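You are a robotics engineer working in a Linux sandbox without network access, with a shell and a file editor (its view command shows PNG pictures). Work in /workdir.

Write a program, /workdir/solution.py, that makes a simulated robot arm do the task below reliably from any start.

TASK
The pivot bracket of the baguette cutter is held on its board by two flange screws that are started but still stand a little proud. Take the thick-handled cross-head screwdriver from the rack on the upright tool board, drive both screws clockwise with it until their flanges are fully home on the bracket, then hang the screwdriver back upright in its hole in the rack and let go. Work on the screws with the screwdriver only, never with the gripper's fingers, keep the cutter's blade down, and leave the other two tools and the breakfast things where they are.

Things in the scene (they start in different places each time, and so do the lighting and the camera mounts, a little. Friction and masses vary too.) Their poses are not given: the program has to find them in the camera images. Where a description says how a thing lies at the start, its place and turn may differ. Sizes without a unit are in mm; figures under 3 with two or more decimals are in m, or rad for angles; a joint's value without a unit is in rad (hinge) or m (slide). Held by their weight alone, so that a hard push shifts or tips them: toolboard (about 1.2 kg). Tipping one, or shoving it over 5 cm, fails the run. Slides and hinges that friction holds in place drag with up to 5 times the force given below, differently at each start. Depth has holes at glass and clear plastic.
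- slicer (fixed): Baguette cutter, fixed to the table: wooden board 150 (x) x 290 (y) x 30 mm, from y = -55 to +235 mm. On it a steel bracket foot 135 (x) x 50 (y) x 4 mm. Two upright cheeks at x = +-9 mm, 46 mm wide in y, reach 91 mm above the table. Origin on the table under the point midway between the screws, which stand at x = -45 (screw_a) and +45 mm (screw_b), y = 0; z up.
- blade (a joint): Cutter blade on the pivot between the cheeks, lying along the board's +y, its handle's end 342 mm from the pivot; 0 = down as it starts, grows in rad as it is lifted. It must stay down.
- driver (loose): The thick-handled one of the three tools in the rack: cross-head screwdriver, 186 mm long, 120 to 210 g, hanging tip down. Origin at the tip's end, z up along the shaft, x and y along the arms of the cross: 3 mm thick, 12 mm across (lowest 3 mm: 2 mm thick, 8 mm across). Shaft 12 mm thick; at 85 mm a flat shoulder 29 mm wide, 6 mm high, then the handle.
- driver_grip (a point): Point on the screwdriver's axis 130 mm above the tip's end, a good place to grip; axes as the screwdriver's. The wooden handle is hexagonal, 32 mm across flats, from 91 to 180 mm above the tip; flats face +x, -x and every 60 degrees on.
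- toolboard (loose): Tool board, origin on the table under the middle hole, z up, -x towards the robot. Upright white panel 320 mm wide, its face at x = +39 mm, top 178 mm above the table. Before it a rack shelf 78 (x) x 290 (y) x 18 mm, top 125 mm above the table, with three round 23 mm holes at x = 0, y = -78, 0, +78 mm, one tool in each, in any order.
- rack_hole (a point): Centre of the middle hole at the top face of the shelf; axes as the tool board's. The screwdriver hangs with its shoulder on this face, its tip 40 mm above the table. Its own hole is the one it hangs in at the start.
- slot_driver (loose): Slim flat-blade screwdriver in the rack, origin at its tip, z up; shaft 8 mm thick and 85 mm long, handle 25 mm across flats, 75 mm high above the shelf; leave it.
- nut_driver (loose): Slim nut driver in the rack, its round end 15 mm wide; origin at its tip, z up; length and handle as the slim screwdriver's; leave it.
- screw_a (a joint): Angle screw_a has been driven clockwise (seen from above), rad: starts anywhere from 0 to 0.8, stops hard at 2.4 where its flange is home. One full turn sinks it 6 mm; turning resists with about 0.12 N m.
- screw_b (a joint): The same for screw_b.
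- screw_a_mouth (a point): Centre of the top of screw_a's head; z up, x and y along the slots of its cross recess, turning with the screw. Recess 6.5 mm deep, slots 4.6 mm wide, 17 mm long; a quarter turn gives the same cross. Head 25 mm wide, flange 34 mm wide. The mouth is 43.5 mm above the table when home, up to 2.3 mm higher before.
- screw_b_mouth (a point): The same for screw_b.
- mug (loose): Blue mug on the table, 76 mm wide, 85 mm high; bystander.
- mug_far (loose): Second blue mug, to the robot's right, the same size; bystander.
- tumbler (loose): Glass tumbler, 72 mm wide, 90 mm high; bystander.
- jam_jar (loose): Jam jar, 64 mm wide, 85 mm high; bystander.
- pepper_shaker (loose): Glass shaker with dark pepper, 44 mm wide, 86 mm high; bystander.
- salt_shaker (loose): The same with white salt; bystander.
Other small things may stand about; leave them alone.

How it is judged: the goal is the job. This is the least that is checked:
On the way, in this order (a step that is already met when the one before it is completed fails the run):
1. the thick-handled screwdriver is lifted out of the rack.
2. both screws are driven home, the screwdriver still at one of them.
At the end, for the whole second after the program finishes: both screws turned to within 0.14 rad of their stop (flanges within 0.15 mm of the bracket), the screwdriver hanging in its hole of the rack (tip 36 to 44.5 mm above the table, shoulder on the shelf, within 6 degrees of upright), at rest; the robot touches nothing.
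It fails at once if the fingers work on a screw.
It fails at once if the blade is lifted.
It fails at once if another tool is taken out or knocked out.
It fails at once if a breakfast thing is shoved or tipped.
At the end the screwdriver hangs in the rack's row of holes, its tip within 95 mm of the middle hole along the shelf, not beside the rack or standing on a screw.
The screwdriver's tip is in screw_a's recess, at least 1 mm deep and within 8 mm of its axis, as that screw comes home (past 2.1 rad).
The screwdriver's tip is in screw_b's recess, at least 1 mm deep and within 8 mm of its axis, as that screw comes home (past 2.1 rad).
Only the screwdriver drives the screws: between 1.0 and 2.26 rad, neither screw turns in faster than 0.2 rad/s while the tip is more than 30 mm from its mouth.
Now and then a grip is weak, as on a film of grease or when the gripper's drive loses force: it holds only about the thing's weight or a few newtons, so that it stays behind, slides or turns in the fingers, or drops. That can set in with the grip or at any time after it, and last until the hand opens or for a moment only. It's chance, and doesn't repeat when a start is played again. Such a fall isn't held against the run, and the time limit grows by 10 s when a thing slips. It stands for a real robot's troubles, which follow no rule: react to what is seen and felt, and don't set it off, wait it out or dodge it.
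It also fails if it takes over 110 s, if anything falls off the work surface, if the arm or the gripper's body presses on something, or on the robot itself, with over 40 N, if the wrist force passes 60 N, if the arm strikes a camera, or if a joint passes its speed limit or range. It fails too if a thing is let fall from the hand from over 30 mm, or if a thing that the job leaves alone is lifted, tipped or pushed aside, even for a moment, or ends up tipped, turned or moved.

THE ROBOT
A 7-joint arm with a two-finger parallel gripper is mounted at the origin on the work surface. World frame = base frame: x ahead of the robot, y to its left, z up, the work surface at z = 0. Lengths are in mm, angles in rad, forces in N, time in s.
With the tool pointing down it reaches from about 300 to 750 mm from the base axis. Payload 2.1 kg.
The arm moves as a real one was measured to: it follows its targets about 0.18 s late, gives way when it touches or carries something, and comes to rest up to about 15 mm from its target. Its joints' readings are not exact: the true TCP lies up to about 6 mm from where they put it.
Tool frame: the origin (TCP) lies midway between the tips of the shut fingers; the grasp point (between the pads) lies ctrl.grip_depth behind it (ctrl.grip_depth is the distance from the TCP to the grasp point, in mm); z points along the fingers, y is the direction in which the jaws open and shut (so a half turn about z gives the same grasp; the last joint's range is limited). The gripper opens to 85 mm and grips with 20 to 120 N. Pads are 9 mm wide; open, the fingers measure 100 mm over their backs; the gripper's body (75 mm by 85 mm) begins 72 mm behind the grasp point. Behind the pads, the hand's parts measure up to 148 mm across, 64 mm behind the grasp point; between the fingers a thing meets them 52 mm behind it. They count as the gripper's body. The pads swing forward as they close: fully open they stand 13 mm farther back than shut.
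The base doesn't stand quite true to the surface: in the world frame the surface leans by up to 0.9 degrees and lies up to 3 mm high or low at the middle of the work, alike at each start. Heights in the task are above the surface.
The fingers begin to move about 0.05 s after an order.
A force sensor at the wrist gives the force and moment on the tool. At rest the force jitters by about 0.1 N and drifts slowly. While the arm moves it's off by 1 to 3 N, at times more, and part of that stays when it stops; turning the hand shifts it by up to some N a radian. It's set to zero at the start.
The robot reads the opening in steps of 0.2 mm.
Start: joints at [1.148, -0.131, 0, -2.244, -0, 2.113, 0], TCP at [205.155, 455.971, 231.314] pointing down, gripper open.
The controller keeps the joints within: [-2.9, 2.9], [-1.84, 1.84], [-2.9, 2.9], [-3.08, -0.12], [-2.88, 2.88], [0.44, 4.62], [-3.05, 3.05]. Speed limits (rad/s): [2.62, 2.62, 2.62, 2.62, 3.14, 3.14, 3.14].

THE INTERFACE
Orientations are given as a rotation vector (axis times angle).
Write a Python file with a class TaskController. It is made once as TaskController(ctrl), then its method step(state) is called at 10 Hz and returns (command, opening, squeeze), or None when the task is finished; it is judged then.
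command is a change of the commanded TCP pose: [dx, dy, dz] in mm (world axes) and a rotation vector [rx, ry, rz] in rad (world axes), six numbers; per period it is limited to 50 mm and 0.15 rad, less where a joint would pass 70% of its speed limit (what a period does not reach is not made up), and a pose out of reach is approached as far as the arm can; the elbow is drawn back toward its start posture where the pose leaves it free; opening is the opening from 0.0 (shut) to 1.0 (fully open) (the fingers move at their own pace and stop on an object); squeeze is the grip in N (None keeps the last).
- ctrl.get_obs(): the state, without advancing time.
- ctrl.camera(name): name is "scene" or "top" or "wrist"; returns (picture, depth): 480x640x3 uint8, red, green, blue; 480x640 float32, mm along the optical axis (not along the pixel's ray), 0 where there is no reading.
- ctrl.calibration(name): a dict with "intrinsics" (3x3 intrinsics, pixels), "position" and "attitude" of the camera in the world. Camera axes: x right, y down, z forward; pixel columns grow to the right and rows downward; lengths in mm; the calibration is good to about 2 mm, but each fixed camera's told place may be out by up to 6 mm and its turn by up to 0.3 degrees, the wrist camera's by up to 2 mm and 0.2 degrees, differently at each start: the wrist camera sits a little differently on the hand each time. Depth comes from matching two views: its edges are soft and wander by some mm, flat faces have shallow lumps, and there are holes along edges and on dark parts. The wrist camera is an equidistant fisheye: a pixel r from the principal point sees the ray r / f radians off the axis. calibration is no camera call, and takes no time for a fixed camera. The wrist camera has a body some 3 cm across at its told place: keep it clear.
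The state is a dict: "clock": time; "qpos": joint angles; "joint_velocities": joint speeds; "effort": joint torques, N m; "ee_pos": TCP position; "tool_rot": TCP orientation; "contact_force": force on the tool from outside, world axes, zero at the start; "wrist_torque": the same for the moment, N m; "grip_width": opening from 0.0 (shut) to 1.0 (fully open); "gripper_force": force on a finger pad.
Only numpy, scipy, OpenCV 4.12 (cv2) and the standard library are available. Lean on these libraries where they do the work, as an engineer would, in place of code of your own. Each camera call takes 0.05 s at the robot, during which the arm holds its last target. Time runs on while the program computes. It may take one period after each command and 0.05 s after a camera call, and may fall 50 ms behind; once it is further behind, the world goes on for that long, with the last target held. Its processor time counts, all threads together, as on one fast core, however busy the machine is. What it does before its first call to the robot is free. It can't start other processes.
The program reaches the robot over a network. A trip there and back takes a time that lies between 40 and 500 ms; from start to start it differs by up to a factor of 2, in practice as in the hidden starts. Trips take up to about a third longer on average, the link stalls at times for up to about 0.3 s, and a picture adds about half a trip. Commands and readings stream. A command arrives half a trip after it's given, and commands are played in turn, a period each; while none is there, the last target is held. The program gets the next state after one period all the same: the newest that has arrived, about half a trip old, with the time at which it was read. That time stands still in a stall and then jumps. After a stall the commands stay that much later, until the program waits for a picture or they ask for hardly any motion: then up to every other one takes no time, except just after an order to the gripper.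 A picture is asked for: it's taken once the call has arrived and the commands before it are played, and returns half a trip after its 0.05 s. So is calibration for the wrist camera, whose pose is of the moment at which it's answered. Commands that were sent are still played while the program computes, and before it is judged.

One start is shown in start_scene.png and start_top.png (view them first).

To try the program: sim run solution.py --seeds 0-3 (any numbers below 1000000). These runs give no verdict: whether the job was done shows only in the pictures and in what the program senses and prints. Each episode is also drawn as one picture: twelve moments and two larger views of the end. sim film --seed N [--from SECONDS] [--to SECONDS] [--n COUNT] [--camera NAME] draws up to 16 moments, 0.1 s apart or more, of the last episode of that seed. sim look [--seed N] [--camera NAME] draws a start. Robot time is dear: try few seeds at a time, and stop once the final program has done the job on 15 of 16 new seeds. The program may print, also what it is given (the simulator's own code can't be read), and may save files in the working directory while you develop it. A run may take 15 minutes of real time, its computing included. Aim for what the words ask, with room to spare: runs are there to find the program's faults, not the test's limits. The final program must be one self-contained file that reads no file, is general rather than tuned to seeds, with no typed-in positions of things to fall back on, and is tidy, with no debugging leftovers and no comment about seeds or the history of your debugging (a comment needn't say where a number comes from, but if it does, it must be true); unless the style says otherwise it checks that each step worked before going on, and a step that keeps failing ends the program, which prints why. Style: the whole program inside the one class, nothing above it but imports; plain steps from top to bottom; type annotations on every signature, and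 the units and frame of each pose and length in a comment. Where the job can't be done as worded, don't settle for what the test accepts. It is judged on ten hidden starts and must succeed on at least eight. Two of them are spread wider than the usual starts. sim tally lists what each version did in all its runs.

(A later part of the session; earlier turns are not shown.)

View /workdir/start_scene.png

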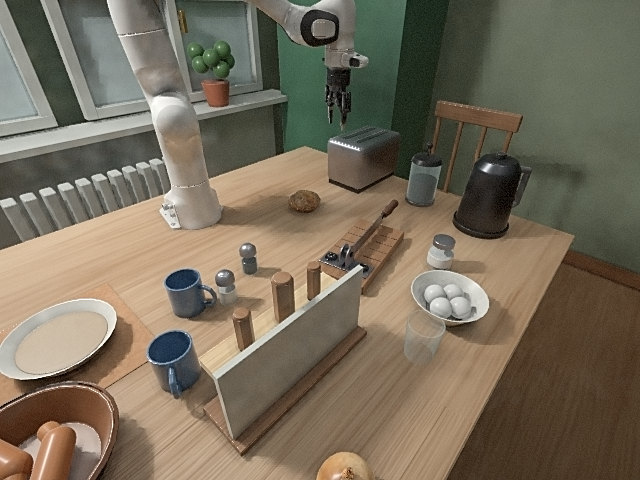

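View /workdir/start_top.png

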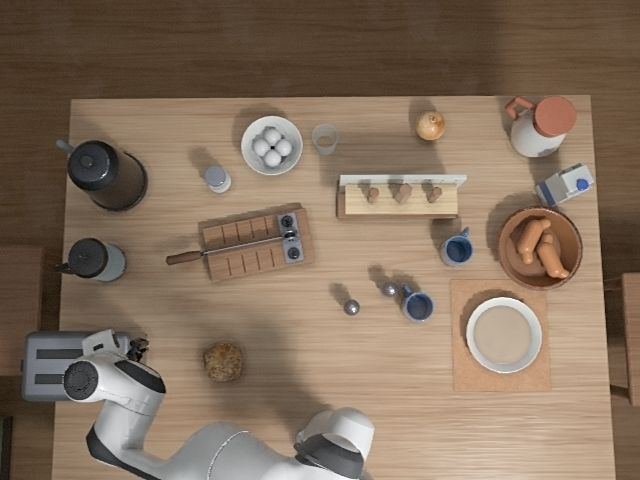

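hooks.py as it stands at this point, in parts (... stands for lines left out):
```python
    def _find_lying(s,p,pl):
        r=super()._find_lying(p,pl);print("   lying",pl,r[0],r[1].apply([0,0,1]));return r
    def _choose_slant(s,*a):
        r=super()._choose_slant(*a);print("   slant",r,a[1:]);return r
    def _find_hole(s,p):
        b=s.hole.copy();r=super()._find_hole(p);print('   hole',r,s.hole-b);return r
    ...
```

```bash
cd /workdir; cat > e8.py <<'E'
from ed import *
sub('_choose_slant','''
    def _choose_slant(self, scene: np.ndarray, close_up: np.ndarray, grasp: np.ndarray, yaw: float) -> float:
        """The hand's lean from the vertical at which it has room around grasp.

        scene and close_up are depth points from the top camera and from the wrist camera.
        """
        scene = self._within(scene, grasp, 330.0)
        scene = np.concatenate([scene[scene[:, 2] < grasp[2] + 230.0] - drop * self.UP
                                for drop in (0.0, 40.0, 80.0, 120.0)])  # things are solid under their tops
        scene = scene[scene[:, 2] > grasp[2] + 15.0] - grasp
        close_up = self._within(close_up, grasp, 90.0)
        close_up = close_up[close_up[:, 2] > grasp[2] + 2.0] - grasp
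        for slant in (0.8, 0.55, 0.35):
            tool = self._spin(yaw) * self.FLIP * Rotation.from_rotvec([0.0, -slant, 0.0])
            x, y, z = tool.inv().apply(close_up).T
            fingers = (abs(x) < 16.0) & (abs(y) > 24.0) & (abs(y) < 39.0) & (z > -60.0)
            x, y, z = tool.inv().apply(scene).T
            body = (abs(x) < 42.0) & (abs(y) < 74.0) & (z < -62.0) & (z > -130.0)
            wrist = (x > -100.0) & (x < 60.0) & (abs(y) < 60.0) & (z < -130.0) & (z > -330.0)
            flange = grasp - tool.apply(300.0 * self.UP)
            if fingers.sum() < 40 and (body | wrist).sum() < 10 and np.linalg.norm(flange[:2]) < 760.0:
                return slant
        raise self.Failed("the fallen screwdriver lies where the hand has no room or reach")
''')
rep('''        tip, axes = self._find_lying(self._look(), place)
        yield from self._pick_up(scene, tip, axes.apply(self.UP), clear)
''','''        picture = self._look()
        tip, axes = self._find_lying(picture, place)
        along = axes.apply(self.UP)
        grasp = tip - self.LYING_GRIP * along
        yaw = self.yaw + np.clip(self._wrap(self._bearing(-along) - self.yaw, 2 * np.pi), -2.9, 2.9)
        yield from self._pick_up(grasp, yaw, self._choose_slant(scene, picture["world"], grasp, yaw), clear)
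''')
rep('''    def _pick_up(self, scene: np.ndarray, tip: np.ndarray, along: np.ndarray, clear: float) -> Steps:
        """Picks up the lying screwdriver, the hand leaning towards its tip so that it can hold it upright."""
        grasp = tip - (self.GRIP_HEIGHT - 8.0) * along + 2.0 * self.UP
        yaw = self.yaw + np.clip(self._wrap(self._bearing(-along) - self.yaw, 2 * np.pi), -2.9, 2.9)
        slant = self._choose_slant(scene, grasp, yaw)
''','''    def _pick_up(self, grasp: np.ndarray, yaw: float, slant: float, clear: float) -> Steps:
        """Picks up the lying screwdriver, the fingers slanting towards its tip so that it can be stood upright."""
''')
rep("(self.GRIP_HEIGHT - 8.0) * self.UP","self.LYING_GRIP * self.UP")
rep("    HALF_FLATS =","    LYING_GRIP = 136.0\n    HALF_FLATS =")
rep("self.opening = 60.0 / 85.0","self.opening = 56.0 / 85.0")
rep("self._table(self.hole) + 85.0","self._table(self.handle) + 85.0")
E
python3 e8.py; sed -i 's/print("   slant",r,a\[1:\])/print("   slant",r,a[2:])/' hooks.py; OMP_NUM_THREADS=1 OPENBLAS_NUM_THREADS=1 python3 t3.py; sed -n '1,470p' solution.py
```

```bash
cd /workdir; sed -n '471,1010p' solution.py
```

```text
[365.12 244.95  21.07]
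[241.59 245.58  17.77]
True [-74.57   6.01  89.71] 0.039988774999999976
True [-74.22   5.95  90.81] 0.03803266599999999
True [-73.44   6.01  90.95] 0.03921497500000004
data/r_22426_6405.pkl [True, True] 90.0 True
data/r_22447_6404.pkl [True, True] 89.2 True
data/r_22681_8465.pkl [True, True] 90.6 True
data/r_22683_8468.pkl [True, True] 89.7 True
data/r_22685_8464.pkl [True, True] 90.2 True
data/r_23119_11731.pkl [True, True] 90.8 True
data/r_23123_11730.pkl [True, True] 90.2 True
data/r_23132_11734.pkl [True, True] 90.6 True
data/r_23137_11733.pkl [True, True] 89.8 True
data/r_23316_19246.pkl [True, True] 90.4 True
data/r_23485_21610.pkl [True, True] 89.4 True
data/r_23682_24172.pkl [True, True] 89.4 True
data/r_23730_24169.pkl [True, True] 89.5 True
data/r_23860_27568.pkl [True, True] 89.8 True
data/r_23882_27566.pkl [True, True] 90.0 True
data/r_23968_27567.pkl [True, True] 89.6 True
from collections import deque
from collections.abc import Generator
from typing import Any

import cv2
import numpy as np
from scipy.optimize import least_squares
from scipy.spatial.transform import Rotation


class TaskController:
    """Drives the cutter's two screws home with the thick screwdriver and hangs it back.

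    Lengths are in mm, angles in rad, forces in N, moments in N m. Poses are in the world
    frame, as the arm's readings give it, unless a comment names another frame. A yaw is
    the heading of an x axis about world z. Each step is a generator that yields one
    command per period.
    """

    Steps = Generator[np.ndarray, None, Any]

    class Failed(Exception):
        """A step cannot be done; the message says why."""

    class Slipped(Exception):
        """The screwdriver is no longer held as it was."""

    PERIOD = 0.1  # s
    DELAY = 6  # periods from a command until the readings show it
    FLIP = Rotation.from_rotvec([np.pi, 0.0, 0.0])  # tool pointing down at yaw 0
    LEVEL = np.eye(3)[:2]  # the two horizontal axes
    UP = np.array([0.0, 0.0, 1.0])

    # Screwdriver: mm along its axis from the tip, and mm from its axis.
    LENGTH = 186.0
    SHOULDER = 85.0
    GRIP_HEIGHT = 144.0  # leaves the handle's top well clear of the fingers' linkage
    LYING_GRIP = 136.0
    HALF_FLATS = 16.0
    SHAFT_RADIUS = 6.0

    # Heights above the table, mm.
    SHELF = 125.0
    HANGING_TOP = 226.0
    MOUTH = 45.0
    TRAVEL = 230.0  # of the tip while carrying: above the other tools
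    OVER_CHEEKS = 118.0

    # Height map of the reachable part of the table: corner and cell in mm, rows along x.
    MAP_CORNER = np.array([200.0, -600.0])
    MAP_CELL = 5.0
    MAP_SHAPE = (132, 240)

    JAWS_CLEAR = 52.0 / 85.0  # opening that fits between the tools and the panel
    SQUEEZE = 120.0  # N
    GENTLE = 20.0  # N
    LINKAGE = 52.0  # mm behind the grasp point, where a thing meets the fingers' linkage
    JOINT_FRICTION = 0.52  # N m that the last joint needs to turn without load
    SENSOR_ARM = 0.37  # m from the wrist sensor to the held tip

    def __init__(self, ctrl: Any) -> None:
        self.ctrl = ctrl
        self.state = ctrl.get_obs()
        self.opening, self.squeeze = 1.0, self.SQUEEZE
        self.holding = False

        # The working point is the TCP, or the screwdriver's tip while it is held.
        self.point = np.zeros(3)  # mm, tool frame
        self.grip = Rotation.identity()  # tool frame: the axes kept upright, z towards the tip
        self.twist = 0.0  # of the handle about that z, from lying flat against the pads
        self.cross = 0.0  # yaw of the tip's cross less the hand's, without the twist

        # The commanded TCP pose and what it is made of: where the working point should be,
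        # the trim that makes up for sag and friction, and the attitude Rz(yaw) * lean.
        self.command_pos = np.array(self.state["ee_pos"], float)
        self.command_rot = Rotation.from_rotvec(self.state["tool_rot"])
        self.aim = self.command_pos.copy()
        self.trim = np.zeros(3)
        self.yaw = self._heading(self.command_rot)
        self.lean = self._spin(-self.yaw) * self.command_rot
        self.recent_trims = deque([self.trim.copy()] * self.DELAY, maxlen=self.DELAY)
        self.free_moment = np.zeros(3)  # wrist moment while the tip touches nothing

        self.steps = self._job()

    def step(self, state: dict) -> tuple[np.ndarray, float, float] | None:
        self.state = state
        try:
            return next(self.steps), self.opening, self.squeeze
        except StopIteration:
            print("Done: both screws are home and the screwdriver hangs in its hole.")
        except self.Failed as reason:
            print(f"Stopped: {reason}.")
        return None

    # ------------------------------------------------------------------ the job

    def _job(self) -> Steps:
        self._learn_wrist_camera()
        self._survey()
        yield from self._inspect_screws()
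        slipped = False
        for _ in range(7):
            try:
                if slipped:
                    yield from self._recover()
                for screw in self.screws:
                    if not screw["home"]:
                        if not self.holding:
                            yield from self._take_from_rack()
                        yield from self._drive(screw)
                if self.holding:
                    yield from self._hang_up()
                yield from self._check_hanging()
                return
            except self.Slipped as sign:
                print(f"Recovering: {sign}.")
                slipped = True
        raise self.Failed("the screwdriver keeps slipping")

    def _inspect_screws(self) -> Steps:
        """Finds both screws with the wrist camera, from above the cutter."""
        middle = (self.screws[0]["mouth"] + self.screws[1]["mouth"]) / 2
        yaw = self._bearing(middle)
        view = np.r_[middle[:2] + 45.0 * self._unit(yaw), self._table(middle) + 270.0]
        yield from self._move(view, yaw, via=self.aim + 90.0 * self.UP)
        for _ in range(4):
            yield from self._rest()
            picture = self._look()
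            found = [self._find_screw(picture, screw, 28.0) for screw in self.screws]
            apart = np.linalg.norm(self.screws[0]["mouth"] - self.screws[1]["mouth"])
            if all(found) and abs(apart - 90.0) < 4.0:
                return
            yield from self._move(self.aim, self.yaw + 0.5)
        raise self.Failed("the two screws are not seen on the cutter")

    def _take_from_rack(self) -> Steps:
        """Grips the handle across two flats and lifts it part of the way out of its hole."""
        self.opening = self.JAWS_CLEAR
        for attempt in range(3):
            yield from self._move(self.handle + [12.0 - 12.0 * attempt, 0.0, 40.0], self.rack_yaw)
            yield from self._arrive()
            if self._find_handle(self._look()):
                break
        else:
            raise self.Failed("the thick handle is not seen in the rack")
        yaw = self.rack_yaw + self._wrap(self.handle_yaw + np.pi / 6 - self.rack_yaw, np.pi / 3)
        self._retrim()
        yield from self._move(self.handle + 5.0 * self.UP, yaw)
        yield from self._settle(3.0, 2.5)

        depth = self.LENGTH - self.GRIP_HEIGHT + self.ctrl.grip_depth - 1.0  # of the TCP below the top
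        yield from self._move(self.handle - (depth - 8.0) * self.UP, yaw, speed=120.0, steer=True)
        yield from self._rest()
        self._find_handle(self._look())
        yield from self._move(self.handle - depth * self.UP, yaw)
        yield from self._settle(1.3, 3.0)
        self.cross = self.handle_yaw - yaw - self._wrap(self.handle_yaw - yaw - np.pi / 6, np.pi / 3)
        self.hole = self.handle - (self.LENGTH - self.SHOULDER) * self.UP

        yield from self._close()
        self._work_with(np.array([0.0, 0.0, self.LENGTH - depth]), Rotation.identity())
        self.holding = True
        yield from self._move(self.aim + 45.0 * self.UP, yaw, speed=150.0)
        yield from self._wait(2)
        self._check_grip(self._look(), 8.0)

    def _drive(self, screw: dict) -> Steps:
        """Seats the tip in one screw, turns it to its stop and lifts the tip out."""
        for _ in range(4):
            yield from self._approach(screw)
            if (yield from self._seat(screw)):
                self._check_grip(self._look())
                yield from self._turn(screw)
            yield from self._lift_off(screw)
            if screw["home"]:
                return
        raise self.Failed("a screw cannot be driven home")

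    def _approach(self, screw: dict) -> Steps:
        """Looks at screw and tip together, then holds the tip over the recess, turned to fit."""
        wound = self._bearing(screw["mouth"]) + 1.35  # leaves the last joint room for the whole drive
        yaw = wound + self._wrap(screw["cross"] - self.cross + self.twist - wound, np.pi / 2)
        for attempt in range(3):
            beside = screw["mouth"] + np.r_[(22.0 + 5.0 * attempt) * self._along_cutter(yaw), 14.0]
            yield from self._carry(beside, yaw)
            yield from self._rest()
            picture = self._look()
            self._check_grip(picture)
            if self._find_screw(picture, screw, 12.0):
                break
        else:
            raise self.Failed("a screw is not seen from close by")
        self._retrim()
        yaw += self._wrap(screw["cross"] - self.cross + self.twist - yaw, np.pi / 2)
        yield from self._move(screw["mouth"] + 4.0 * self.UP, yaw)
        yield from self._wait(self.DELAY)
        self._retrim()

    def _seat(self, screw: dict) -> Steps:
        """Presses the tip lightly on the head and slides it across until it drops into the recess.

        The arm sticks over several mm along its reach but hardly across it, so each pass runs
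        along the reach, on a line that is held by steering. Later passes try the other two
        ways in which the cross may lie to the handle's flats, then lines to either side.
        """
        mouth, fitted_yaw, cross = screw["mouth"], self.yaw, self.cross
        outward = self._unit(self._bearing(mouth))
        across = self._unit(self._bearing(mouth) + np.pi / 2)
        self.free_moment = self.state["wrist_torque"].copy()
        yield from self._move(mouth - 8.0 * self.UP, fitted_yaw, speed=16.0)
        slack = 0.0  # mm of command that a reversal takes up
        for line, flats in ((0.0, 0), (0.0, 1), (0.0, -1), (1.3, 0), (-1.3, 0)):
            yaw = fitted_yaw + flats * np.pi / 6
            if abs(yaw - self.yaw) > 0.2:
                yield from self._move(self.aim, yaw)
            self.aim[:2] = mouth[:2] + line * across
            sense = np.sign((mouth - self._point_now())[:2] @ outward)
            self.trim[:2] += sense * slack * outward
            for tick in range(45):
                self._feel_grip()
                if self._depth_in(screw) > 2.8:
                    self.cross = cross + flats * np.pi / 3
                    return (yield from self._press_in(screw, yaw))
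                if sense * (self._point_now() - mouth)[:2] @ outward > 1.8:
                    break
                self.trim[:2] += sense * 0.55 * outward
                self.yaw = yaw + 0.09 * np.sin(0.8 * tick)
                self._steer(np.r_[across, 0.0][None])
                yield self._command()
            slack = 12.0
        return False

    def _press_in(self, screw: dict, yaw: float) -> Steps:
        """Rocks the tip about yaw under more pressure until its wider part is in as well."""
        for tick in range(20):
            if tick > 4 and self._depth_in(screw) > 5.8:
                break
            self.aim[2] = max(self.aim[2] - 2.5, screw["mouth"][2] - 20.0)
            self.yaw = yaw + 0.14 * np.sin(0.6 * tick)
            self._give_way()
            yield self._command()
        return self._depth_in(screw) > 2.8

    def _turn(self, screw: dict) -> Steps:
        """Turns clockwise until the screw stops hard, then takes the load off the tip.

        The screw runs at about 0.15 N m, tightens gently to about 0.35 N m and then stops,
        whereupon the load climbs by about 2 N m a radian as the pads yield. The last joint's
        effort gives the load's level, which the wrist sensor's drift hides; the wrist sensor
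        gives its slope, which the effort's jolts hide.
        """
        start, before = self._held_yaw(), screw["turned"]
        yaws, moments, loads = [start], [self.state["wrist_torque"][2]], deque([0.0] * 3, maxlen=3)
        play, speed, stopped = 0.0, 0.0, False  # play: rad turned before the tip took hold
        while not stopped and play < 1.5 and start - yaws[-1] - play < 3.1 and self.state["qpos"][6] < 2.85:
            self._feel_grip()
            if self._depth_in(screw) > 12.5:
                raise self.Slipped("the hand is sliding down the handle")
            yaws.append(self._held_yaw())
            moments.append(self.state["wrist_torque"][2])
            loads.append(self.state["effort"][6] - self.JOINT_FRICTION)
            if np.median(loads) > 0.08:
                screw["turned"] += yaws[-2] - yaws[-1]
            elif screw["turned"] - before < 0.4:
                play += yaws[-2] - yaws[-1]
            earlier = np.flatnonzero(np.array(yaws) > yaws[-1] + 0.1)
            steep = len(earlier) > 0 and moments[-1] - moments[earlier[-1]] > 0.11
            stopped = steep and min(loads[-1], loads[-2]) > 0.42
            if before + start - self.yaw - max(play - 0.25, 0.0) < 1.7 and self.state["qpos"][6] < 2.2:
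                speed = min(speed + 0.3, 0.9)  # the stop is still out of reach
            else:
                speed = 0.17 if np.median(loads) > 0.25 else 0.3
            self.yaw -= speed * self.PERIOD
            self._give_way()
            yield self._command()
        screw["home"] = stopped and screw["turned"] > 1.2
        if play < 1.5:  # a long play means that the cross lies otherwise than was thought
            self.cross -= np.pi / 3 * max(round((play - 0.15) / (np.pi / 6)), 0)

        # Back by the pads' wind-up and a little of the tip's play, which leaves the screw as it is.
        release = yaws[-1] + max(loads[-1], 0.0) / 2.2 + 0.09
        for yaw in np.linspace(self.yaw, release, 6)[1:]:
            self.yaw = yaw
            self._give_way()
            yield self._command()
        yield from self._wait(2)

    def _lift_off(self, screw: dict) -> Steps:
        """Lifts the tip just clear of the screw and checks that the screwdriver came along."""
        self._reaim()
        yield from self._move(np.r_[self.aim[:2], screw["mouth"][2] + 12.0], self.yaw)
        yield from self._wait(3)
        self._check_grip(self._look())

    def _hang_up(self) -> Steps:
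        """Carries the screwdriver to its hole, feeds the tip in and sets it down."""
        yaw = self.rack_yaw
        for _ in range(3):
            yield from self._carry(self.hole + np.r_[6.0 * self._unit(yaw), 55.0], yaw)
            yield from self._arrive()
            picture = self._look()
            self._require_grip(picture)
            self._find_hole(picture)
            self._retrim()
            yield from self._move(self.hole + 8.0 * self.UP, yaw)
            yield from self._settle(2.0, 3.0)
            yield from self._move(self.hole - 16.0 * self.UP, yaw, steer=True)
            yield from self._wait(3)
            if self._measure_grip(self._look()) and self._point_now()[2] < self.hole[2] - 7.0:
                yield from self._set_down()
                return
        raise self.Failed("the tip does not enter its hole")

    def _set_down(self) -> Steps:
        """With the tip in its hole: lowers until the shelf bears the shoulder, lets go and rises."""
        hanging = self.hole - self.SHOULDER * self.UP
        yield from self._move(hanging + 7.0 * self.UP, self.yaw, speed=100.0, steer=True)
        yield from self._settle(1.8, 1.2)
        free = self.state["contact_force"][2]
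        for _ in range(22):
            if self.state["contact_force"][2] - free > 2.0:
                break
            self.aim[2] -= 1.0
            yield self._command()
        self.handle_yaw = self.yaw + self.cross - self.twist
        self.handle = self.hole + (self.LENGTH - self.SHOULDER) * self.UP
        yield from self._open(self.JAWS_CLEAR)
        yield from self._rise(self.handle[2] + 45.0)

    def _check_hanging(self) -> Steps:
        """Checks from above that the handle stands over its hole at the hanging height."""
        expected = self.hole + (self.LENGTH - self.SHOULDER) * self.UP
        for _ in range(2):
            yield from self._move(expected + [12.0, 0.0, 45.0], self.rack_yaw)
            yield from self._rest()
            if (self._find_handle(self._look()) and abs(self.handle[2] - expected[2]) < 5.0
                    and np.linalg.norm(self.handle - expected) < 13.0):
                return
        raise self.Failed("the screwdriver is not seen hanging in its hole")

    # ------------------------------------------------------------------ after a slip

    def _recover(self) -> Steps:
        """Ends with a sound grip, or with the screwdriver back in the rack."""
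        self.holding = False
        yield from self._wait(4)
        for _ in range(3):
            picture = self._look()
            if not self._hand_filled(picture):
                yield from self._open(self.JAWS_CLEAR)
                yield from self._fetch()
                return
            if self._measure_grip(picture):
                break
        else:
            raise self.Failed("how the screwdriver lies in the hand cannot be made out")
        self.holding = True
        self._reaim()
        tip = self._point_now()
        if np.linalg.norm((tip - self.hole)[:2]) < 12.0 and tip[2] < self.hole[2] - 3.0:
            yield from self._set_down()
            return
        screw = min(self.screws, key=lambda each: np.linalg.norm(each["mouth"] - tip))
        if np.linalg.norm((screw["mouth"] - tip)[:2]) > 45.0 or not (yield from self._regrip(screw)):
            yield from self._hang_up()

    def _regrip(self, screw: dict) -> Steps:
        """Stands the screwdriver on a screw and opens and shuts the hand before it can topple.

        Returns whether the grip is then fit for driving.
        """
        if self._tilt() > 0.25:
            return False
        mouth = screw["mouth"]
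        if self._depth_in(screw) < -2.0:
            yield from self._move(mouth + 8.0 * self.UP, self.yaw)
            yield from self._settle(3.0, 1.5)
            self.free_moment = self.state["wrist_torque"].copy()
        slid = np.clip(self._headroom() - (self.LINKAGE + self.GRIP_HEIGHT - self.LENGTH), 0.0, 30.0)
        yield from self._move(np.r_[self.aim[:2], mouth[2] - 6.0 - slid], self._held_yaw(), speed=50.0)
        yield from self._wait(4)
        self._require_grip(self._look())

        # With no load on the tip, the hand stays where it is when it lets go.
        yield from self._move(np.r_[self.aim[:2], self._point_now()[2]], self.yaw)
        for _ in range(self.DELAY):
            self._give_way()
            yield self._command()
        self.opening, self.squeeze = 43.0 / 85.0, self.GENTLE
        yield from self._wait(2)
        self.opening = 0.0
        yield from self._wait(2)
        self._require_grip(self._look())
        if self._headroom() > 2.5:  # nearer than that, a hard squeeze pinches the top in the linkage
            self.squeeze = self.SQUEEZE
        if abs(self.twist) > 0.12:  # the pads, pulling the flats square, may turn the screw
            screw["home"] = False

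        self._reaim()
        yield from self._move(np.r_[self.aim[:2], mouth[2] + 14.0], self.yaw)
        yield from self._wait(4)
        self._require_grip(self._look())
        off_centre = (self.point - self.grip.apply(self.GRIP_HEIGHT * self.UP))[0]
        return (self.state["gripper_force"] > 0.5 * self.SQUEEZE and self._headroom() < 30.0
                and self._tilt() < 0.14 and abs(self.twist) < 0.2 and abs(off_centre) < 7.0)

    def _fetch(self) -> Steps:
        """Finds the dropped screwdriver; if it is not in its hole, picks it up and hangs it there."""
        clear = self._table(self.aim) + 275.0  # TCP height above all that stands on the table
        yield from self._rise(clear)
        yield from self._move(np.r_[self.parking[:2], clear + 40.0], self._bearing(self.parking))
        yield from self._wait(2)
        scene = self._top_view()
        cap = self._within(scene, self.handle, 22.0)
        if np.count_nonzero(abs(cap[:, 2] - self.handle[2]) < 12.0) > 10:
            yield from self._move(np.r_[self.handle[:2], clear], self.rack_yaw)
            return
        place = self._find_newcomer(scene)
        yield from self._move(np.r_[place[:2], clear], self._bearing(place))
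        yield from self._rest()
        picture = self._look()
        tip, axes = self._find_lying(picture, place)
        along = axes.apply(self.UP)
        grasp = tip - self.LYING_GRIP * along
        yaw = self.yaw + np.clip(self._wrap(self._bearing(-along) - self.yaw, 2 * np.pi), -2.9, 2.9)
        yield from self._pick_up(grasp, yaw, self._choose_slant(scene, picture["world"], grasp, yaw), clear)
        yield from self._hang_up()

    def _pick_up(self, grasp: np.ndarray, yaw: float, slant: float, clear: float) -> Steps:
        """Picks up the lying screwdriver, the fingers slanting towards its tip so that it can be stood upright."""
        self._work_with(-self.ctrl.grip_depth * self.UP, Rotation.identity())
        self.opening = 56.0 / 85.0
        yield from self._move(np.r_[grasp[:2], clear], yaw)
        leaning = self.grip = Rotation.from_rotvec([0.0, slant, 0.0])
        yield from self._move(grasp + 55.0 * self.UP, yaw, via=np.r_[grasp[:2], clear])
        yield from self._arrive()
        self._retrim()
        yield from self._settle(3.0, 1.5)
        if np.linalg.norm(self._point_now() - self.aim) > 8.0:
            raise self.Failed("the fallen screwdriver is out of reach")
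        yield from self._move(grasp, yaw, speed=90.0, steer=True)
        yield from self._wait(self.DELAY)
        yield from self._close()
        yield from self._move(grasp + 40.0 * self.UP, yaw, speed=100.0)
        yield from self._wait(2)

        lying = Rotation.from_rotvec([0.0, slant - np.pi / 2, 0.0])
        self._work_with(self.point + lying.apply(self.LYING_GRIP * self.UP), lying)
        self._require_grip(self._look())
        self.holding = True
        lying, self.grip = self.grip, leaning
        yield from self._move(np.r_[self.aim[:2], self._table(self.aim) + self.TRAVEL], yaw)
        self.grip = lying

    def _choose_slant(self, scene: np.ndarray, close_up: np.ndarray, grasp: np.ndarray, yaw: float) -> float:
        """The hand's lean from the vertical at which it has room around grasp.

        scene and close_up are depth points from the top camera and from the wrist camera.
        """
        scene = self._within(scene, grasp, 330.0)
        scene = np.concatenate([scene[scene[:, 2] < grasp[2] + 230.0] - drop * self.UP
                                for drop in (0.0, 40.0, 80.0, 120.0)])  # things are solid under their tops
        scene = scene[scene[:, 2] > grasp[2] + 15.0] - grasp
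        close_up = self._within(close_up, grasp, 90.0)
        close_up = close_up[close_up[:, 2] > grasp[2] + 2.0] - grasp
        for slant in (0.8, 0.55, 0.35):
            tool = self._spin(yaw) * self.FLIP * Rotation.from_rotvec([0.0, -slant, 0.0])
            x, y, z = tool.inv().apply(close_up).T
            fingers = (abs(x) < 16.0) & (abs(y) > 24.0) & (abs(y) < 39.0) & (z > -60.0)
```

```text
            x, y, z = tool.inv().apply(scene).T
            body = (abs(x) < 42.0) & (abs(y) < 74.0) & (z < -62.0) & (z > -130.0)
            wrist = (x > -100.0) & (x < 60.0) & (abs(y) < 60.0) & (z < -130.0) & (z > -330.0)
            flange = grasp - tool.apply(300.0 * self.UP)
            if fingers.sum() < 40 and (body | wrist).sum() < 10 and np.linalg.norm(flange[:2]) < 760.0:
                return slant
        raise self.Failed("the fallen screwdriver lies where the hand has no room or reach")

    # ------------------------------------------------------------------ moving

    def _command(self) -> np.ndarray:
        """The change of the commanded TCP pose that follows from aim, trim, yaw and lean."""
        if self.holding and self._width() < 18.0:
            raise self.Slipped("the fingers have shut on nothing")
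        rot = self._spin(self.yaw) * self.lean
        shift = self.aim + self.trim - rot.apply(self.point) - self.command_pos
        turn = (rot * self.command_rot.inv()).as_rotvec()
        share = 1.0 / max(1.0, np.linalg.norm(shift) / 48.0, np.linalg.norm(turn) / 0.145)
        self.command_pos = self.command_pos + share * shift
        self.command_rot = Rotation.from_rotvec(share * turn) * self.command_rot
        self.recent_trims.append(self.trim.copy())
        return share * np.r_[shift, turn]

    def _work_with(self, point: np.ndarray, grip: Rotation) -> None:
        """Changes the working point (mm, tool frame) and its axes without moving the arm."""
        self.aim = self.aim + self.command_rot.apply(point - self.point)
        self.point, self.grip = point, grip

    def _move(self, goal: np.ndarray, yaw: float, speed: float = 450.0, steer: bool = False,
              via: np.ndarray | None = None) -> Steps:
        """Moves the working point to goal, upright at yaw, at a peak speed in mm/s."""
        start, start_yaw, start_lean = self.aim.copy(), self.yaw, self.lean
        via = (start + goal) / 2 if via is None else via
        righting = (self.FLIP * self.grip.inv() * start_lean.inv()).as_rotvec()
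        length = np.linalg.norm(via - start) + np.linalg.norm(goal - via)
        angle = abs(yaw - start_yaw) + 1.5 * np.linalg.norm(righting)
        duration = max(1.5 * length / speed, 1.5 * angle / 1.4, np.sqrt(length / 250.0))
        count = max(2, int(np.ceil(duration / self.PERIOD)))
        for tick in range(1, count + 1):
            s = (tick / count) ** 2 * (3 - 2 * tick / count)
            self.aim = (1 - s) ** 2 * start + 2 * s * (1 - s) * via + s * s * goal
            self.yaw = start_yaw + s * (yaw - start_yaw)
            self.lean = Rotation.from_rotvec(s * righting) * start_lean
            if steer:
                self._steer(self.LEVEL)
            yield self._command()

    def _carry(self, goal: np.ndarray, yaw: float) -> Steps:
        """Takes the tip to goal, over whatever stands between."""
        if np.linalg.norm(goal[:2] - self.aim[:2]) > 45.0:
            on_cutter = all(np.linalg.norm(end[:2] - self.screws[0]["mouth"][:2]) < 125.0
                            and end[2] < self._table(end) + self.OVER_CHEEKS for end in (self.aim, goal))
            height = self._table(goal) + (self.OVER_CHEEKS if on_cutter else self.TRAVEL)
            if self.aim[2] < height - 1.0:
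                yield from self._move(np.r_[self.aim[:2], height], self.yaw)
            self.trim[:2] = 0.0
            yield from self._move(np.r_[goal[:2], height], yaw)
        yield from self._move(goal, yaw, speed=300.0)

    def _rise(self, height: float) -> Steps:
        """Takes the empty hand straight up to a TCP height (mm) as it leans, then sets it upright."""
        self._work_with(np.zeros(3), self.lean.inv() * self.FLIP)
        yield from self._move(np.r_[self.aim[:2], max(height, self.aim[2])], self.yaw, speed=200.0)
        self.grip, self.twist = Rotation.identity(), 0.0

    def _retrim(self) -> None:
        """Takes the resting arm's whole error into the trim."""
        self.trim = np.clip(self.trim + self.aim - self._point_now(), -20.0, 20.0)
        self.recent_trims.extend([self.trim.copy()] * self.DELAY)

    def _reaim(self) -> None:
        """Moves the aim sideways to where the working point is, leaving the command as it is."""
        shift = (self._point_now() - self.aim) * [1.0, 1.0, 0.0]
        self.aim, self.trim = self.aim + shift, self.trim - shift

    def _steer(self, axes: np.ndarray) -> None:
        """One period of trimming the working point onto its aim along the given unit rows."""
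        error = axes @ (self.aim - self._point_now())
        pending = axes @ (self.trim - self.recent_trims[0])
        change = np.clip(0.4 * (error - pending) + 0.15 * np.clip(error, -1.0, 1.0), -2.0, 2.0)
        self.trim = np.clip(self.trim + change @ axes, -25.0, 25.0)

    def _settle(self, tolerance: float, patience: float) -> Steps:
        """Trims until the working point stays within tolerance (mm) of its aim, or patience (s) ends."""
        yield from self._wait(self.DELAY - 1)
        good = 0
        for _ in range(int(patience / self.PERIOD)):
            error = (self.aim - self._point_now()) * [1.0, 1.0, 0.4]
            good = good + 1 if np.linalg.norm(error) < tolerance else 0
            if good >= 3:
                return
            self._steer(np.eye(3))
            yield self._command()

    def _give_way(self) -> None:
        """One period of yielding to the sideways force on the tip, read from the wrist's moment."""
        moment = self.state["wrist_torque"] - self.free_moment
        sideways = np.array([-moment[1], moment[0]]) / self.SENSOR_ARM
        self.aim[:2] += np.clip(0.25 * sideways, -0.8, 0.8)

    def _wait(self, periods: int) -> Steps:
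        for _ in range(periods):
            yield self._command()

    def _rest(self) -> Steps:
        """Waits until the arm has all but stopped, so that a picture's pose is known."""
        yield from self._wait(4)
        for _ in range(10):
            before, clock = self._point_now(), self.state["clock"]
            yield self._command()
            if np.linalg.norm(self._point_now() - before) < 12.0 * (self.state["clock"] - clock):
                return

    def _arrive(self) -> Steps:
        """Rests in free air, making up any motion that the arm's speed or reach has cut short."""
        for _ in range(3):
            yield from self._rest()
            tool = Rotation.from_rotvec(self.state["tool_rot"])
            if (np.linalg.norm(self.state["ee_pos"] - self.command_pos) < 20.0
                    and (tool * self.command_rot.inv()).magnitude() < 0.06):
                return
            self.command_pos, self.command_rot = np.array(self.state["ee_pos"], float), tool
            yield from self._wait(4)

    def _close(self) -> Steps:
        """Shuts the fingers and waits for the squeeze to build up."""
        self.opening, self.squeeze = 0.0, self.SQUEEZE
        yield from self._wait(5)
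        for _ in range(8):
            if self.state["gripper_force"] > 0.7 * self.SQUEEZE:
                return
            yield self._command()

    def _open(self, opening: float) -> Steps:
        """Lets go and waits until the fingers stand clear."""
        self.holding, self.opening = False, opening
        for _ in range(20):
            yield self._command()
            if self.state["grip_width"] > opening - 0.08:
                return
        raise self.Failed("the fingers do not open")

    # ------------------------------------------------------------------ feeling

    def _feel_grip(self) -> None:
        if self.state["gripper_force"] < 0.4 * self.SQUEEZE:
            raise self.Slipped("the fingers have lost their force")

    def _require_grip(self, picture: dict) -> None:
        if not self._measure_grip(picture):
            raise self.Slipped("the screwdriver is not in the hand")

    def _check_grip(self, picture: dict, play: float = 2.0) -> None:
        """Measures the grip anew; the screwdriver must not have slid by more than play (mm), or swung."""
        reach, twist = self.point[2], self.twist
        self._require_grip(picture)
        if abs(self.point[2] - reach) > play or self._tilt() > 0.16 or abs(self.twist - twist) > 0.2:
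            raise self.Slipped("the screwdriver has moved in the fingers")
        self._feel_grip()

    def _tilt(self) -> float:
        """Angle between the held screwdriver and the fingers."""
        return float(self.grip.magnitude())

    def _headroom(self) -> float:
        """Room between the handle's top and the fingers' linkage, mm."""
        return self.point[2] - self.LENGTH + self.ctrl.grip_depth + self.LINKAGE

    def _point_now(self) -> np.ndarray:
        return self.state["ee_pos"] + Rotation.from_rotvec(self.state["tool_rot"]).apply(self.point)

    def _held_yaw(self) -> float:
        """The measured counterpart of self.yaw."""
        heading = self._heading(Rotation.from_rotvec(self.state["tool_rot"]) * self.grip)
        return self.yaw + self._wrap(heading - self.yaw, 2 * np.pi)

    def _depth_in(self, screw: dict) -> float:
        """How far the tip is below the screw's mouth, mm."""
        return screw["mouth"][2] - self._point_now()[2]

    def _width(self) -> float:
        """The opening, mm."""
        return 85.0 * self.state["grip_width"]

    # ------------------------------------------------------------------ seeing

    def _learn_wrist_camera(self) -> None:
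        """Notes the wrist camera's pose on the hand and the ray of each pixel, in the tool frame."""
        wrist = self.ctrl.calibration("wrist")
        tool = Rotation.from_rotvec(self.state["tool_rot"])
        self.lens = wrist["intrinsics"]
        self.camera_pos = tool.inv().apply(wrist["position"] - self.state["ee_pos"])
        self.camera_rot = tool.inv() * Rotation.from_rotvec(wrist["attitude"])
        x, y = self._pixel_grid(self.lens)
        off_axis = np.hypot(x, y) + 1e-9
        stretch = np.tan(off_axis) / off_axis
        rays = np.stack([x * stretch, y * stretch, np.ones_like(x)], -1)  # per mm of depth
        self.rays = rays @ self.camera_rot.as_matrix().T

    def _top_view(self) -> np.ndarray:
        """The top camera's depth points over the reachable part of the table."""
        top = self.ctrl.calibration("top")
        depth = self.ctrl.camera("top")[1]
        x, y = self._pixel_grid(top["intrinsics"])
        points = np.stack([x * depth, y * depth, depth], -1)[depth > 0]
        points = points @ Rotation.from_rotvec(top["attitude"]).as_matrix().T + top["position"]
        return points[self._cells(points)[1] & (points[:, 2] > -40.0)]

    def _cells(self, points: np.ndarray) -> tuple[tuple, np.ndarray]:
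        """The map cells under points, and which of the points are over the map."""
        cells = np.floor((points[:, :2] - self.MAP_CORNER) / self.MAP_CELL).astype(int)
        inside = np.clip(cells, 0, np.array(self.MAP_SHAPE) - 1)
        return tuple(inside.T), np.all(cells == inside, axis=1)

    def _survey(self) -> None:
        """Finds the table, the rack, the thick handle and the cutter in the top camera's depth."""
        self.parking = self.aim.copy()  # where the arm leaves the top camera a free view
        points = self._top_view()
        cells, cell = self._cells(points)[0], self.MAP_CELL
        design = np.c_[points[:, :2], np.ones(len(points))]
        self.plane = np.zeros(3)  # table height = plane . (x, y, 1)
        for tolerance in (20.0, 10.0, 6.0):
            flat = np.flatnonzero(np.abs(points[:, 2] - design @ self.plane) < tolerance)[::5]
            self.plane = np.linalg.lstsq(design[flat], points[flat, 2], rcond=None)[0]
        height = points[:, 2] - design @ self.plane
        relief = self.relief = np.zeros(self.MAP_SHAPE)  # greatest height above the table in each cell
        np.maximum.at(relief, cells, height)

        # The rack is the tall blob with the most area at the shelf's height.
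        tall = ((relief > 110.0) & (relief < 245.0)).astype(np.uint8)
        blobs = cv2.connectedComponents(cv2.morphologyEx(tall, cv2.MORPH_CLOSE, np.ones((3, 3))))[1][cells]
        on_shelf = (np.abs(height - self.SHELF) < 8.0) & (blobs > 0)
        in_rack = blobs == np.bincount(blobs[on_shelf], minlength=1).argmax()
        cap = points[in_rack & (height > self.HANGING_TOP - 14.0)]
        if np.count_nonzero(in_rack & on_shelf) < 1000 or len(cap) < 10:
            raise self.Failed("the rack with the thick screwdriver is not seen")
        _, (first, second), degrees = cv2.minAreaRect(points[in_rack & on_shelf, :2].astype(np.float32))
        self.rack_yaw = self._wrap(np.radians(degrees) + (0.0 if first < second else np.pi / 2), np.pi)
        self.handle = np.median(cap, axis=0)  # centre of the handle's top
        self.handle[2] = self._table(self.handle) + self.HANGING_TOP
        self.handle_yaw = self.rack_yaw  # of the flat taken to be square to the tip's cross

        # The cutter is the best match of its board's outline; the screws are at the end with the cheeks.
        board = ((relief > 20.0) & (relief < 45.0)).astype(np.float32)
        u, v = np.mgrid[-38:39, -38:39] * cell
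        best = (0.0, np.zeros(2), 0.0)
        for yaw in np.radians(np.arange(0.0, 180.0, 4.0)):
            x, y = u * np.cos(yaw) + v * np.sin(yaw), v * np.cos(yaw) - u * np.sin(yaw)
            outline = 2.0 * ((abs(x) < 75) & (abs(y) < 145)) - ((abs(x) < 95) & (abs(y) < 165))
            score = cv2.filter2D(board, -1, outline, borderType=cv2.BORDER_CONSTANT)
            peak = np.unravel_index(score.argmax(), score.shape)
            if score[peak] > best[0]:
                best = (score[peak], self.MAP_CORNER + (np.array(peak) + 0.5) * cell, yaw)
        score, centre, yaw = best
        if score * cell ** 2 < 0.5 * 150 * 290:
            raise self.Failed("the cutter is not seen")
        ends = [centre + side * 90.0 * self._unit(yaw + np.pi / 2) for side in (-1, 1)]
        raised = points[(height > 55.0) & (height < 100.0), :2]
        origin = max(ends, key=lambda end: np.count_nonzero(np.linalg.norm(raised - end, axis=1) < 25.0))
        places = [origin + side * 45.0 * self._unit(yaw) for side in (-1, 1)]
        self.screws = [{"mouth": np.r_[place, self._table(place) + self.MOUTH], "cross": 0.0,
                        "turned": 0.0, "home": False} for place in places]

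    def _look(self) -> dict:
        """A wrist picture: grey image, depth points in the tool and world frames, camera pose."""
        image, depth = self.ctrl.camera("wrist")
        self.state = self.ctrl.get_obs()
        tool = Rotation.from_rotvec(self.state["tool_rot"])
        window = np.s_[20:430, 130:520]
        seen = depth[window] > 0
        local = self.rays[window][seen] * depth[window][seen, None] + self.camera_pos
        return {"grey": cv2.cvtColor(image, cv2.COLOR_RGB2GRAY), "local": local,
                "world": local @ tool.as_matrix().T + self.state["ee_pos"],
< truncated 79 characters >e": tool * self.camera_rot}

    def _plan_view(self, picture: dict, centre: np.ndarray, half: float, cell: float) -> np.ndarray:
        """Log brightness on the level plane through centre: rows along x, columns along y."""
        count = int(round(half / cell))
        x, y = np.mgrid[-count:count + 1, -count:count + 1] * cell
        rays = (np.stack([x, y, np.zeros_like(x)], -1) + centre - picture["eye"]) @ picture["gaze"].as_matrix()
        aside = np.hypot(rays[..., 0], rays[..., 1]) + 1e-9
        pixels = self.lens[:2, 2] + self.lens[0, 0] * rays[..., :2] * (np.arctan2(aside, rays[..., 2]) / aside)[..., None]
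        view = cv2.remap(picture["grey"], pixels.astype(np.float32), None, cv2.INTER_CUBIC)
        return np.log(view.astype(np.float32) + 10.0)

    def _match(self, view: np.ndarray, pattern: np.ndarray, mask: np.ndarray, cell: float) -> tuple[float, np.ndarray]:
        """Best correlation of pattern in view, and its offset (mm) from the view's centre."""
        mask = mask.astype(np.float32)
        pattern = ((pattern - pattern[mask > 0].mean()) * mask).astype(np.float32)
        view = view - view.mean()
        spread = (cv2.matchTemplate(view * view, mask, cv2.TM_CCORR)
                  - cv2.matchTemplate(view, mask, cv2.TM_CCORR) ** 2 / mask.sum())
        score = cv2.matchTemplate(view, pattern, cv2.TM_CCORR) / np.sqrt(np.maximum(spread, 0.1) * (pattern ** 2).sum())
        peak = np.array(np.unravel_index(score.argmax(), score.shape))
        return float(score.max()), (peak - (np.array(score.shape) - 1) / 2) * cell

    def _find_screw(self, picture: dict, screw: dict, reach: float) -> bool:
        """Updates a screw's mouth and the yaw of its cross, searching within reach (mm)."""
        mouth = screw["mouth"].copy()
        near = self._within(picture["world"], mouth, reach + 25.0)
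        near = near[abs(near[:, 2] - mouth[2] + 6.0) < 24.0]
        if len(near) < 500:
            return False
        mouth[2] = np.median(near[:, 2]) + 13.0  # from the board and the bracket

        # The dark flange on the bright bracket.
        radius = np.hypot(*np.mgrid[-22:23, -22:23])
        view = self._plan_view(picture, mouth - [0.0, 0.0, 7.0], reach + 22.0, 1.0)
        disc, offset = self._match(view, np.clip(radius - 16.5, 0.0, 1.0), radius < 22.5, 1.0)
        mouth[:2] += offset
        head = self._within(near, mouth, 10.0)
        if disc < 0.5 or len(head) < 50:
            return False
        mouth[2] = np.percentile(head[:, 2], 72)

        # The darker cross in the head's top face.
        cell = 0.25
        view = self._plan_view(picture, mouth, 15.0, cell)
        u, v = np.mgrid[-44:45, -44:45] * cell
        fits = []
        for yaw in np.radians(np.arange(0.0, 90.0, 5.0)):
            x, y = abs(u * np.cos(yaw) + v * np.sin(yaw)), abs(v * np.cos(yaw) - u * np.sin(yaw))
            outside = np.maximum(np.minimum(x, y) - 2.3, np.maximum(x, y) - 8.5)
            fits.append((*self._match(view, np.clip(outside / 1.5 + 0.5, 0.0, 1.0), np.hypot(u, v) < 11.0, cell), yaw))
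        best = int(np.argmax([fit[0] for fit in fits]))
        score, offset, yaw = fits[best]
        if score < 0.5:
            return False
        before, after = fits[best - 1][0], fits[(best + 1) % len(fits)][0]
        screw["cross"] = yaw + np.radians(2.5) * (after - before) / (2 * score - before - after + 1e-9)
        screw["mouth"] = mouth + np.r_[offset, 0.0]
        return True

    def _find_handle(self, picture: dict) -> bool:
        """Updates the top of the hanging handle and the yaw of its flats."""
        near = self._within(picture["world"], self.handle, 45.0)
        cap = near[abs(near[:, 2] - self.handle[2]) < 20.0]
        if len(cap) < 300:
            return False
        top = np.median(cap[cap[:, 2] > np.percentile(cap[:, 2], 70) - 2.0], axis=0)
        top[2] = np.median(self._within(cap, top, 9.0)[:, 2])
        sides = self._within(near, top, 22.0)
        facing = (sides[:, :2] - top[:2]) @ (picture["eye"][:2] - top[:2]) > 0
        sides = sides[facing & (sides[:, 2] < top[2] - 12.0) & (sides[:, 2] > top[2] - 85.0), :2]
        if len(sides) < 100:
            return False

        def misfit(pose: np.ndarray) -> np.ndarray:
            return np.r_[self._off_hexagon(sides[::3] - pose[:2], pose[2]), 0.3 * (pose[:2] - top[:2])]

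        fit = min((least_squares(misfit, [*top[:2], yaw], loss="cauchy", f_scale=0.5, max_nfev=12)
                   for yaw in (-0.35, 0.0, 0.35)), key=lambda result: result.cost)
        if np.median(np.abs(fit.fun)) > 0.8:
            return False
        self.handle = np.r_[fit.x[:2], top[2]]
        self.handle_yaw += self._wrap(fit.x[2] - self.handle_yaw, np.pi / 3)
        return True

    def _hand_filled(self, picture: dict) -> bool:
        """Whether the depth shows something between the pads."""
        x, y, z = picture["local"].T
        between = (abs(x) < 28.0) & (abs(y) < 7.0) & (z > -55.0) & (z < 15.0)
        return self._width() > 18.0 and np.count_nonzero(between) > 200

    def _measure_grip(self, picture: dict) -> bool:
        """Fits the screwdriver to the depth between the fingers and makes its tip the working point."""
        x, y, z = picture["local"].T
        points = picture["local"][(abs(y) < 12.0) & (z < 180.0) & (z > -76.0) & ((x > -28.0) | (z > -50.0))]
        points = points[np.linalg.norm(np.cross(points - self.point, self.grip.apply(self.UP)), axis=1) < 90.0]
        if not self._hand_filled(picture):
            return False
        grid = np.arange(-0.8, 0.81, 0.05), np.arange(-15.0, 16.0, 3.0), np.arange(-60.0, 61.0, 4.0)
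        fit = self._fit_driver(points, *self._search_driver(points, self.point, self.grip, *grid))
        if fit is None:
            return False
        tip, axes = fit
        grip = Rotation.align_vectors([axes.apply(self.UP)], [self.UP])[0]
        self.twist = self._wrap(self._heading(grip.inv() * axes), np.pi / 3)
        self._work_with(tip, grip)
        return True

    def _search_driver(self, points: np.ndarray, tip: np.ndarray, axes: Rotation, swings: np.ndarray,
                       asides: np.ndarray, alongs: np.ndarray) -> tuple[np.ndarray, Rotation]:
        """The best pose on a grid about (tip, axes): swung about its y at the grip, shifted in its x and z.

        The poses are in the frame of the points, z towards the tip and flats facing y.
        """
        pivot = tip - axes.apply(self.GRIP_HEIGHT * self.UP)
        local = axes.inv().apply(points[::len(points) // 300 + 1] - pivot)
        best = (-1.0, tip, axes)
        for swing in swings:
            turn = Rotation.from_rotvec([0.0, swing, 0.0])
            x, y, z = turn.inv().apply(local).astype(np.float32).T
            radius = np.hypot(x - asides.astype(np.float32)[:, None, None], y)
            height = np.float32(self.GRIP_HEIGHT) - z + alongs.astype(np.float32)[:, None]
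            handle = np.maximum(radius - 17.0, np.maximum(88.0 - height, height - self.LENGTH))
            shaft = np.maximum(radius - self.SHAFT_RADIUS, np.maximum(-height, height - 91.0))
            score = np.maximum(3.5 - abs(np.minimum(handle, shaft)), 0.0).sum(axis=-1)
            i, j = np.unravel_index(score.argmax(), score.shape)
            if score[i, j] > best[0]:
                shifted = (axes * turn).apply([asides[i], 0.0, alongs[j] + self.GRIP_HEIGHT])
                best = (score[i, j], pivot + shifted, axes * turn)
        return best[1:]

    def _fit_driver(self, points: np.ndarray, tip: np.ndarray, axes: Rotation) -> tuple[np.ndarray, Rotation] | None:
        """Refines a pose from _search_driver on the flats, the top and the shaft; None if they do not fit."""
        for gate, twists in ((5.0, (0.0, 0.35, -0.35)), (3.0, (0.0,))):
            local = (points - tip) @ axes.as_matrix()
            height, radius = -local[:, 2], np.hypot(local[:, 0], local[:, 1])
            handle = local[(height > 98.0) & (height < 172.0) & (abs(radius - 17.0) < gate)]
            shaft = local[(height > 14.0) & (height < 55.0) & (abs(radius - self.SHAFT_RADIUS) < gate)]
            top = height[(radius < 10.0) & (abs(height - self.LENGTH) < gate)]
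            if len(handle) < 200:
                return None
            if len(top) > 100:
                slide = self.LENGTH - np.median(top)
            else:  # seen from the side, the handle's lower end marks the place along the axis
                slide = self.SHOULDER + 4.0 - np.percentile(height[(height > 55.0) & (abs(radius - 17.0) < 3.0)], 2)
            handle = handle[::len(handle) // 600 + 1]

            def misfit(pose: np.ndarray) -> np.ndarray:
                """pose: the tip's shift (mm), the axis' slopes and the twist."""
                on_handle, on_shaft = (part[:, :2] - pose[:2] - np.outer(part[:, 2], pose[2:4])
                                       for part in (handle, shaft))
                return np.r_[self._off_hexagon(on_handle, pose[4] + np.pi / 6),
                             np.linalg.norm(on_shaft, axis=1) - self.SHAFT_RADIUS]

            fit = min((least_squares(misfit, [0.0, 0.0, 0.0, 0.0, twist], loss="cauchy", f_scale=0.5,
                                     x_scale=[1.0, 1.0, 0.01, 0.01, 0.05], max_nfev=8) for twist in twists),
                      key=lambda result: result.cost)
            tip = tip + axes.apply([*fit.x[:2], slide])
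            axes = axes * Rotation.from_rotvec([-fit.x[3], fit.x[2], 0.0]) * self._spin(fit.x[4])
        return (tip, axes) if np.median(abs(fit.fun)) < 0.7 else None

    def _rise_over_relief(self, points: np.ndarray) -> np.ndarray:
        """How far each point stands above what was there at the start, mm."""
        before = cv2.dilate(self.relief, np.ones((3, 3)))[self._cells(points)[0]]
        return points[:, 2] - points[:, :2] @ self.plane[:2] - self.plane[2] - before

    def _find_newcomer(self, points: np.ndarray) -> np.ndarray:
        """The middle of the top of the largest low thing that was not there at the start."""
        new = points[(self._rise_over_relief(points) > 14.0) & (points[:, 2] < self._table(self.handle) + 85.0)]
        cells = self._cells(new)[0]
        marked = np.zeros(self.MAP_SHAPE, np.uint8)
        marked[cells] = 1
        blobs = cv2.connectedComponents(cv2.morphologyEx(marked, cv2.MORPH_OPEN, np.ones((3, 3))))[1][cells]
        if np.count_nonzero(blobs) < 60:
            raise self.Failed("the fallen screwdriver is not seen lying within reach")
        return np.median(new[blobs == np.bincount(blobs[blobs > 0]).argmax()], axis=0)

    def _find_lying(self, picture: dict, place: np.ndarray) -> tuple[np.ndarray, Rotation]:
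        """The tip and the axes (z towards the tip) of the screwdriver whose handle lies at place."""
        points = self._within(picture["world"], place, 170.0)
        rise = self._rise_over_relief(points)
        points = points[(rise - np.median(rise) > 9.0) & (abs(points[:, 2] - place[2]) < 40.0)]
        handle = self._within(points, place, 25.0)
        if len(handle) > 100:
            level = np.percentile(handle[:, 2], 75) - self.HALF_FLATS
            axes = Rotation.from_rotvec([np.pi / 2, 0.0, 0.0])
            tip = np.r_[place[:2], level] + axes.apply(self.GRIP_HEIGHT * self.UP)
            grid = np.arange(0.0, 2 * np.pi, 0.06), np.arange(-16.0, 17.0, 4.0), np.arange(-32.0, 33.0, 4.0)
            fit = self._fit_driver(points, *self._search_driver(points, tip, axes, *grid))
            if fit is not None:
                return fit
        raise self.Failed("the fallen screwdriver's pose cannot be made out")

    def _find_hole(self, picture: dict) -> bool:
        """Updates the centre of the empty hole: the disc where most rays pass below the shelf's top."""
        points, eye = picture["world"], picture["eye"]
        shelf = self._within(points, self.hole, 30.0)
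        shelf = shelf[abs(shelf[:, 2] - self.hole[2]) < 8.0]
        if len(shelf) < 200:
            return False
        level = np.median(shelf[:, 2])
        points = points[points[:, 2] < level + 2.0]
        crossing = eye + (points - eye) * ((level - eye[2]) / (points[:, 2:] - eye[2]))
        near = np.linalg.norm(crossing[:, :2] - self.hole[:2], axis=1) < 30.0
        offsets, sunk = crossing[near, :2] - self.hole[:2], points[near, 2] < level - 2.5
        votes = np.histogram2d(*offsets.T, bins=121, range=[[-30.25, 30.25]] * 2, weights=2.0 * sunk - 1.0)[0]
        disc = np.hypot(*np.mgrid[-24:25, -24:25]) * 0.5 < 12.0
        score = cv2.matchTemplate(votes.astype(np.float32), disc.astype(np.float32), cv2.TM_CCORR)
        if score.max() < 100.0:
            return False
        peak = np.argwhere(score > 0.9 * score.max()).mean(axis=0)
        self.hole = np.r_[self.hole[:2] + (peak - (len(score) - 1) / 2) * 0.5, level]
        return True

    # ------------------------------------------------------------------ geometry

    def _table(self, place: np.ndarray) -> float:
        """World z of the table under place, mm."""
        return float(self.plane @ [place[0], place[1], 1.0])

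    def _along_cutter(self, yaw: float) -> np.ndarray:
        """The unit vector along the cutter's blade, in the sense nearer to yaw."""
        x, y = (self.screws[1]["mouth"] - self.screws[0]["mouth"])[:2]
        along = np.array([-y, x]) / np.hypot(x, y)
        return along if along @ self._unit(yaw) > 0 else -along

    def _off_hexagon(self, offsets: np.ndarray, yaw: float) -> np.ndarray:
        """Distances (mm) of 2-D offsets outside the handle's section, a flat facing yaw."""
        return (offsets @ self._unit(yaw + np.arange(6) * np.pi / 3)).max(axis=1) - self.HALF_FLATS

    @staticmethod
    def _within(points: np.ndarray, centre: np.ndarray, radius: float) -> np.ndarray:
        """The points within radius (mm) of the vertical through centre."""
        return points[(points[:, 0] - centre[0]) ** 2 + (points[:, 1] - centre[1]) ** 2 < radius ** 2]

    @staticmethod
    def _pixel_grid(lens: np.ndarray) -> tuple[np.ndarray, np.ndarray]:
        """Every pixel's offset from the principal point, in focal lengths."""
        rows, columns = np.mgrid[:480, :640]
        return (columns - lens[0, 2]) / lens[0, 0], (rows - lens[1, 2]) / lens[1, 1]

    @staticmethod
    def _unit(yaw: float | np.ndarray) -> np.ndarray:
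        return np.array([np.cos(yaw), np.sin(yaw)])

    @staticmethod
    def _bearing(vector: np.ndarray) -> float:
        return float(np.arctan2(vector[1], vector[0]))

    @staticmethod
    def _spin(yaw: float) -> Rotation:
        return Rotation.from_rotvec([0.0, 0.0, yaw])

    @staticmethod
    def _heading(rot: Rotation) -> float:
        x_axis = rot.apply([1.0, 0.0, 0.0])
        return float(np.arctan2(x_axis[1], x_axis[0]))

    @staticmethod
    def _wrap(angle: float, period: float) -> float:
        """The angle brought within half a period of zero."""
        return (angle + period / 2) % period - period / 2
```

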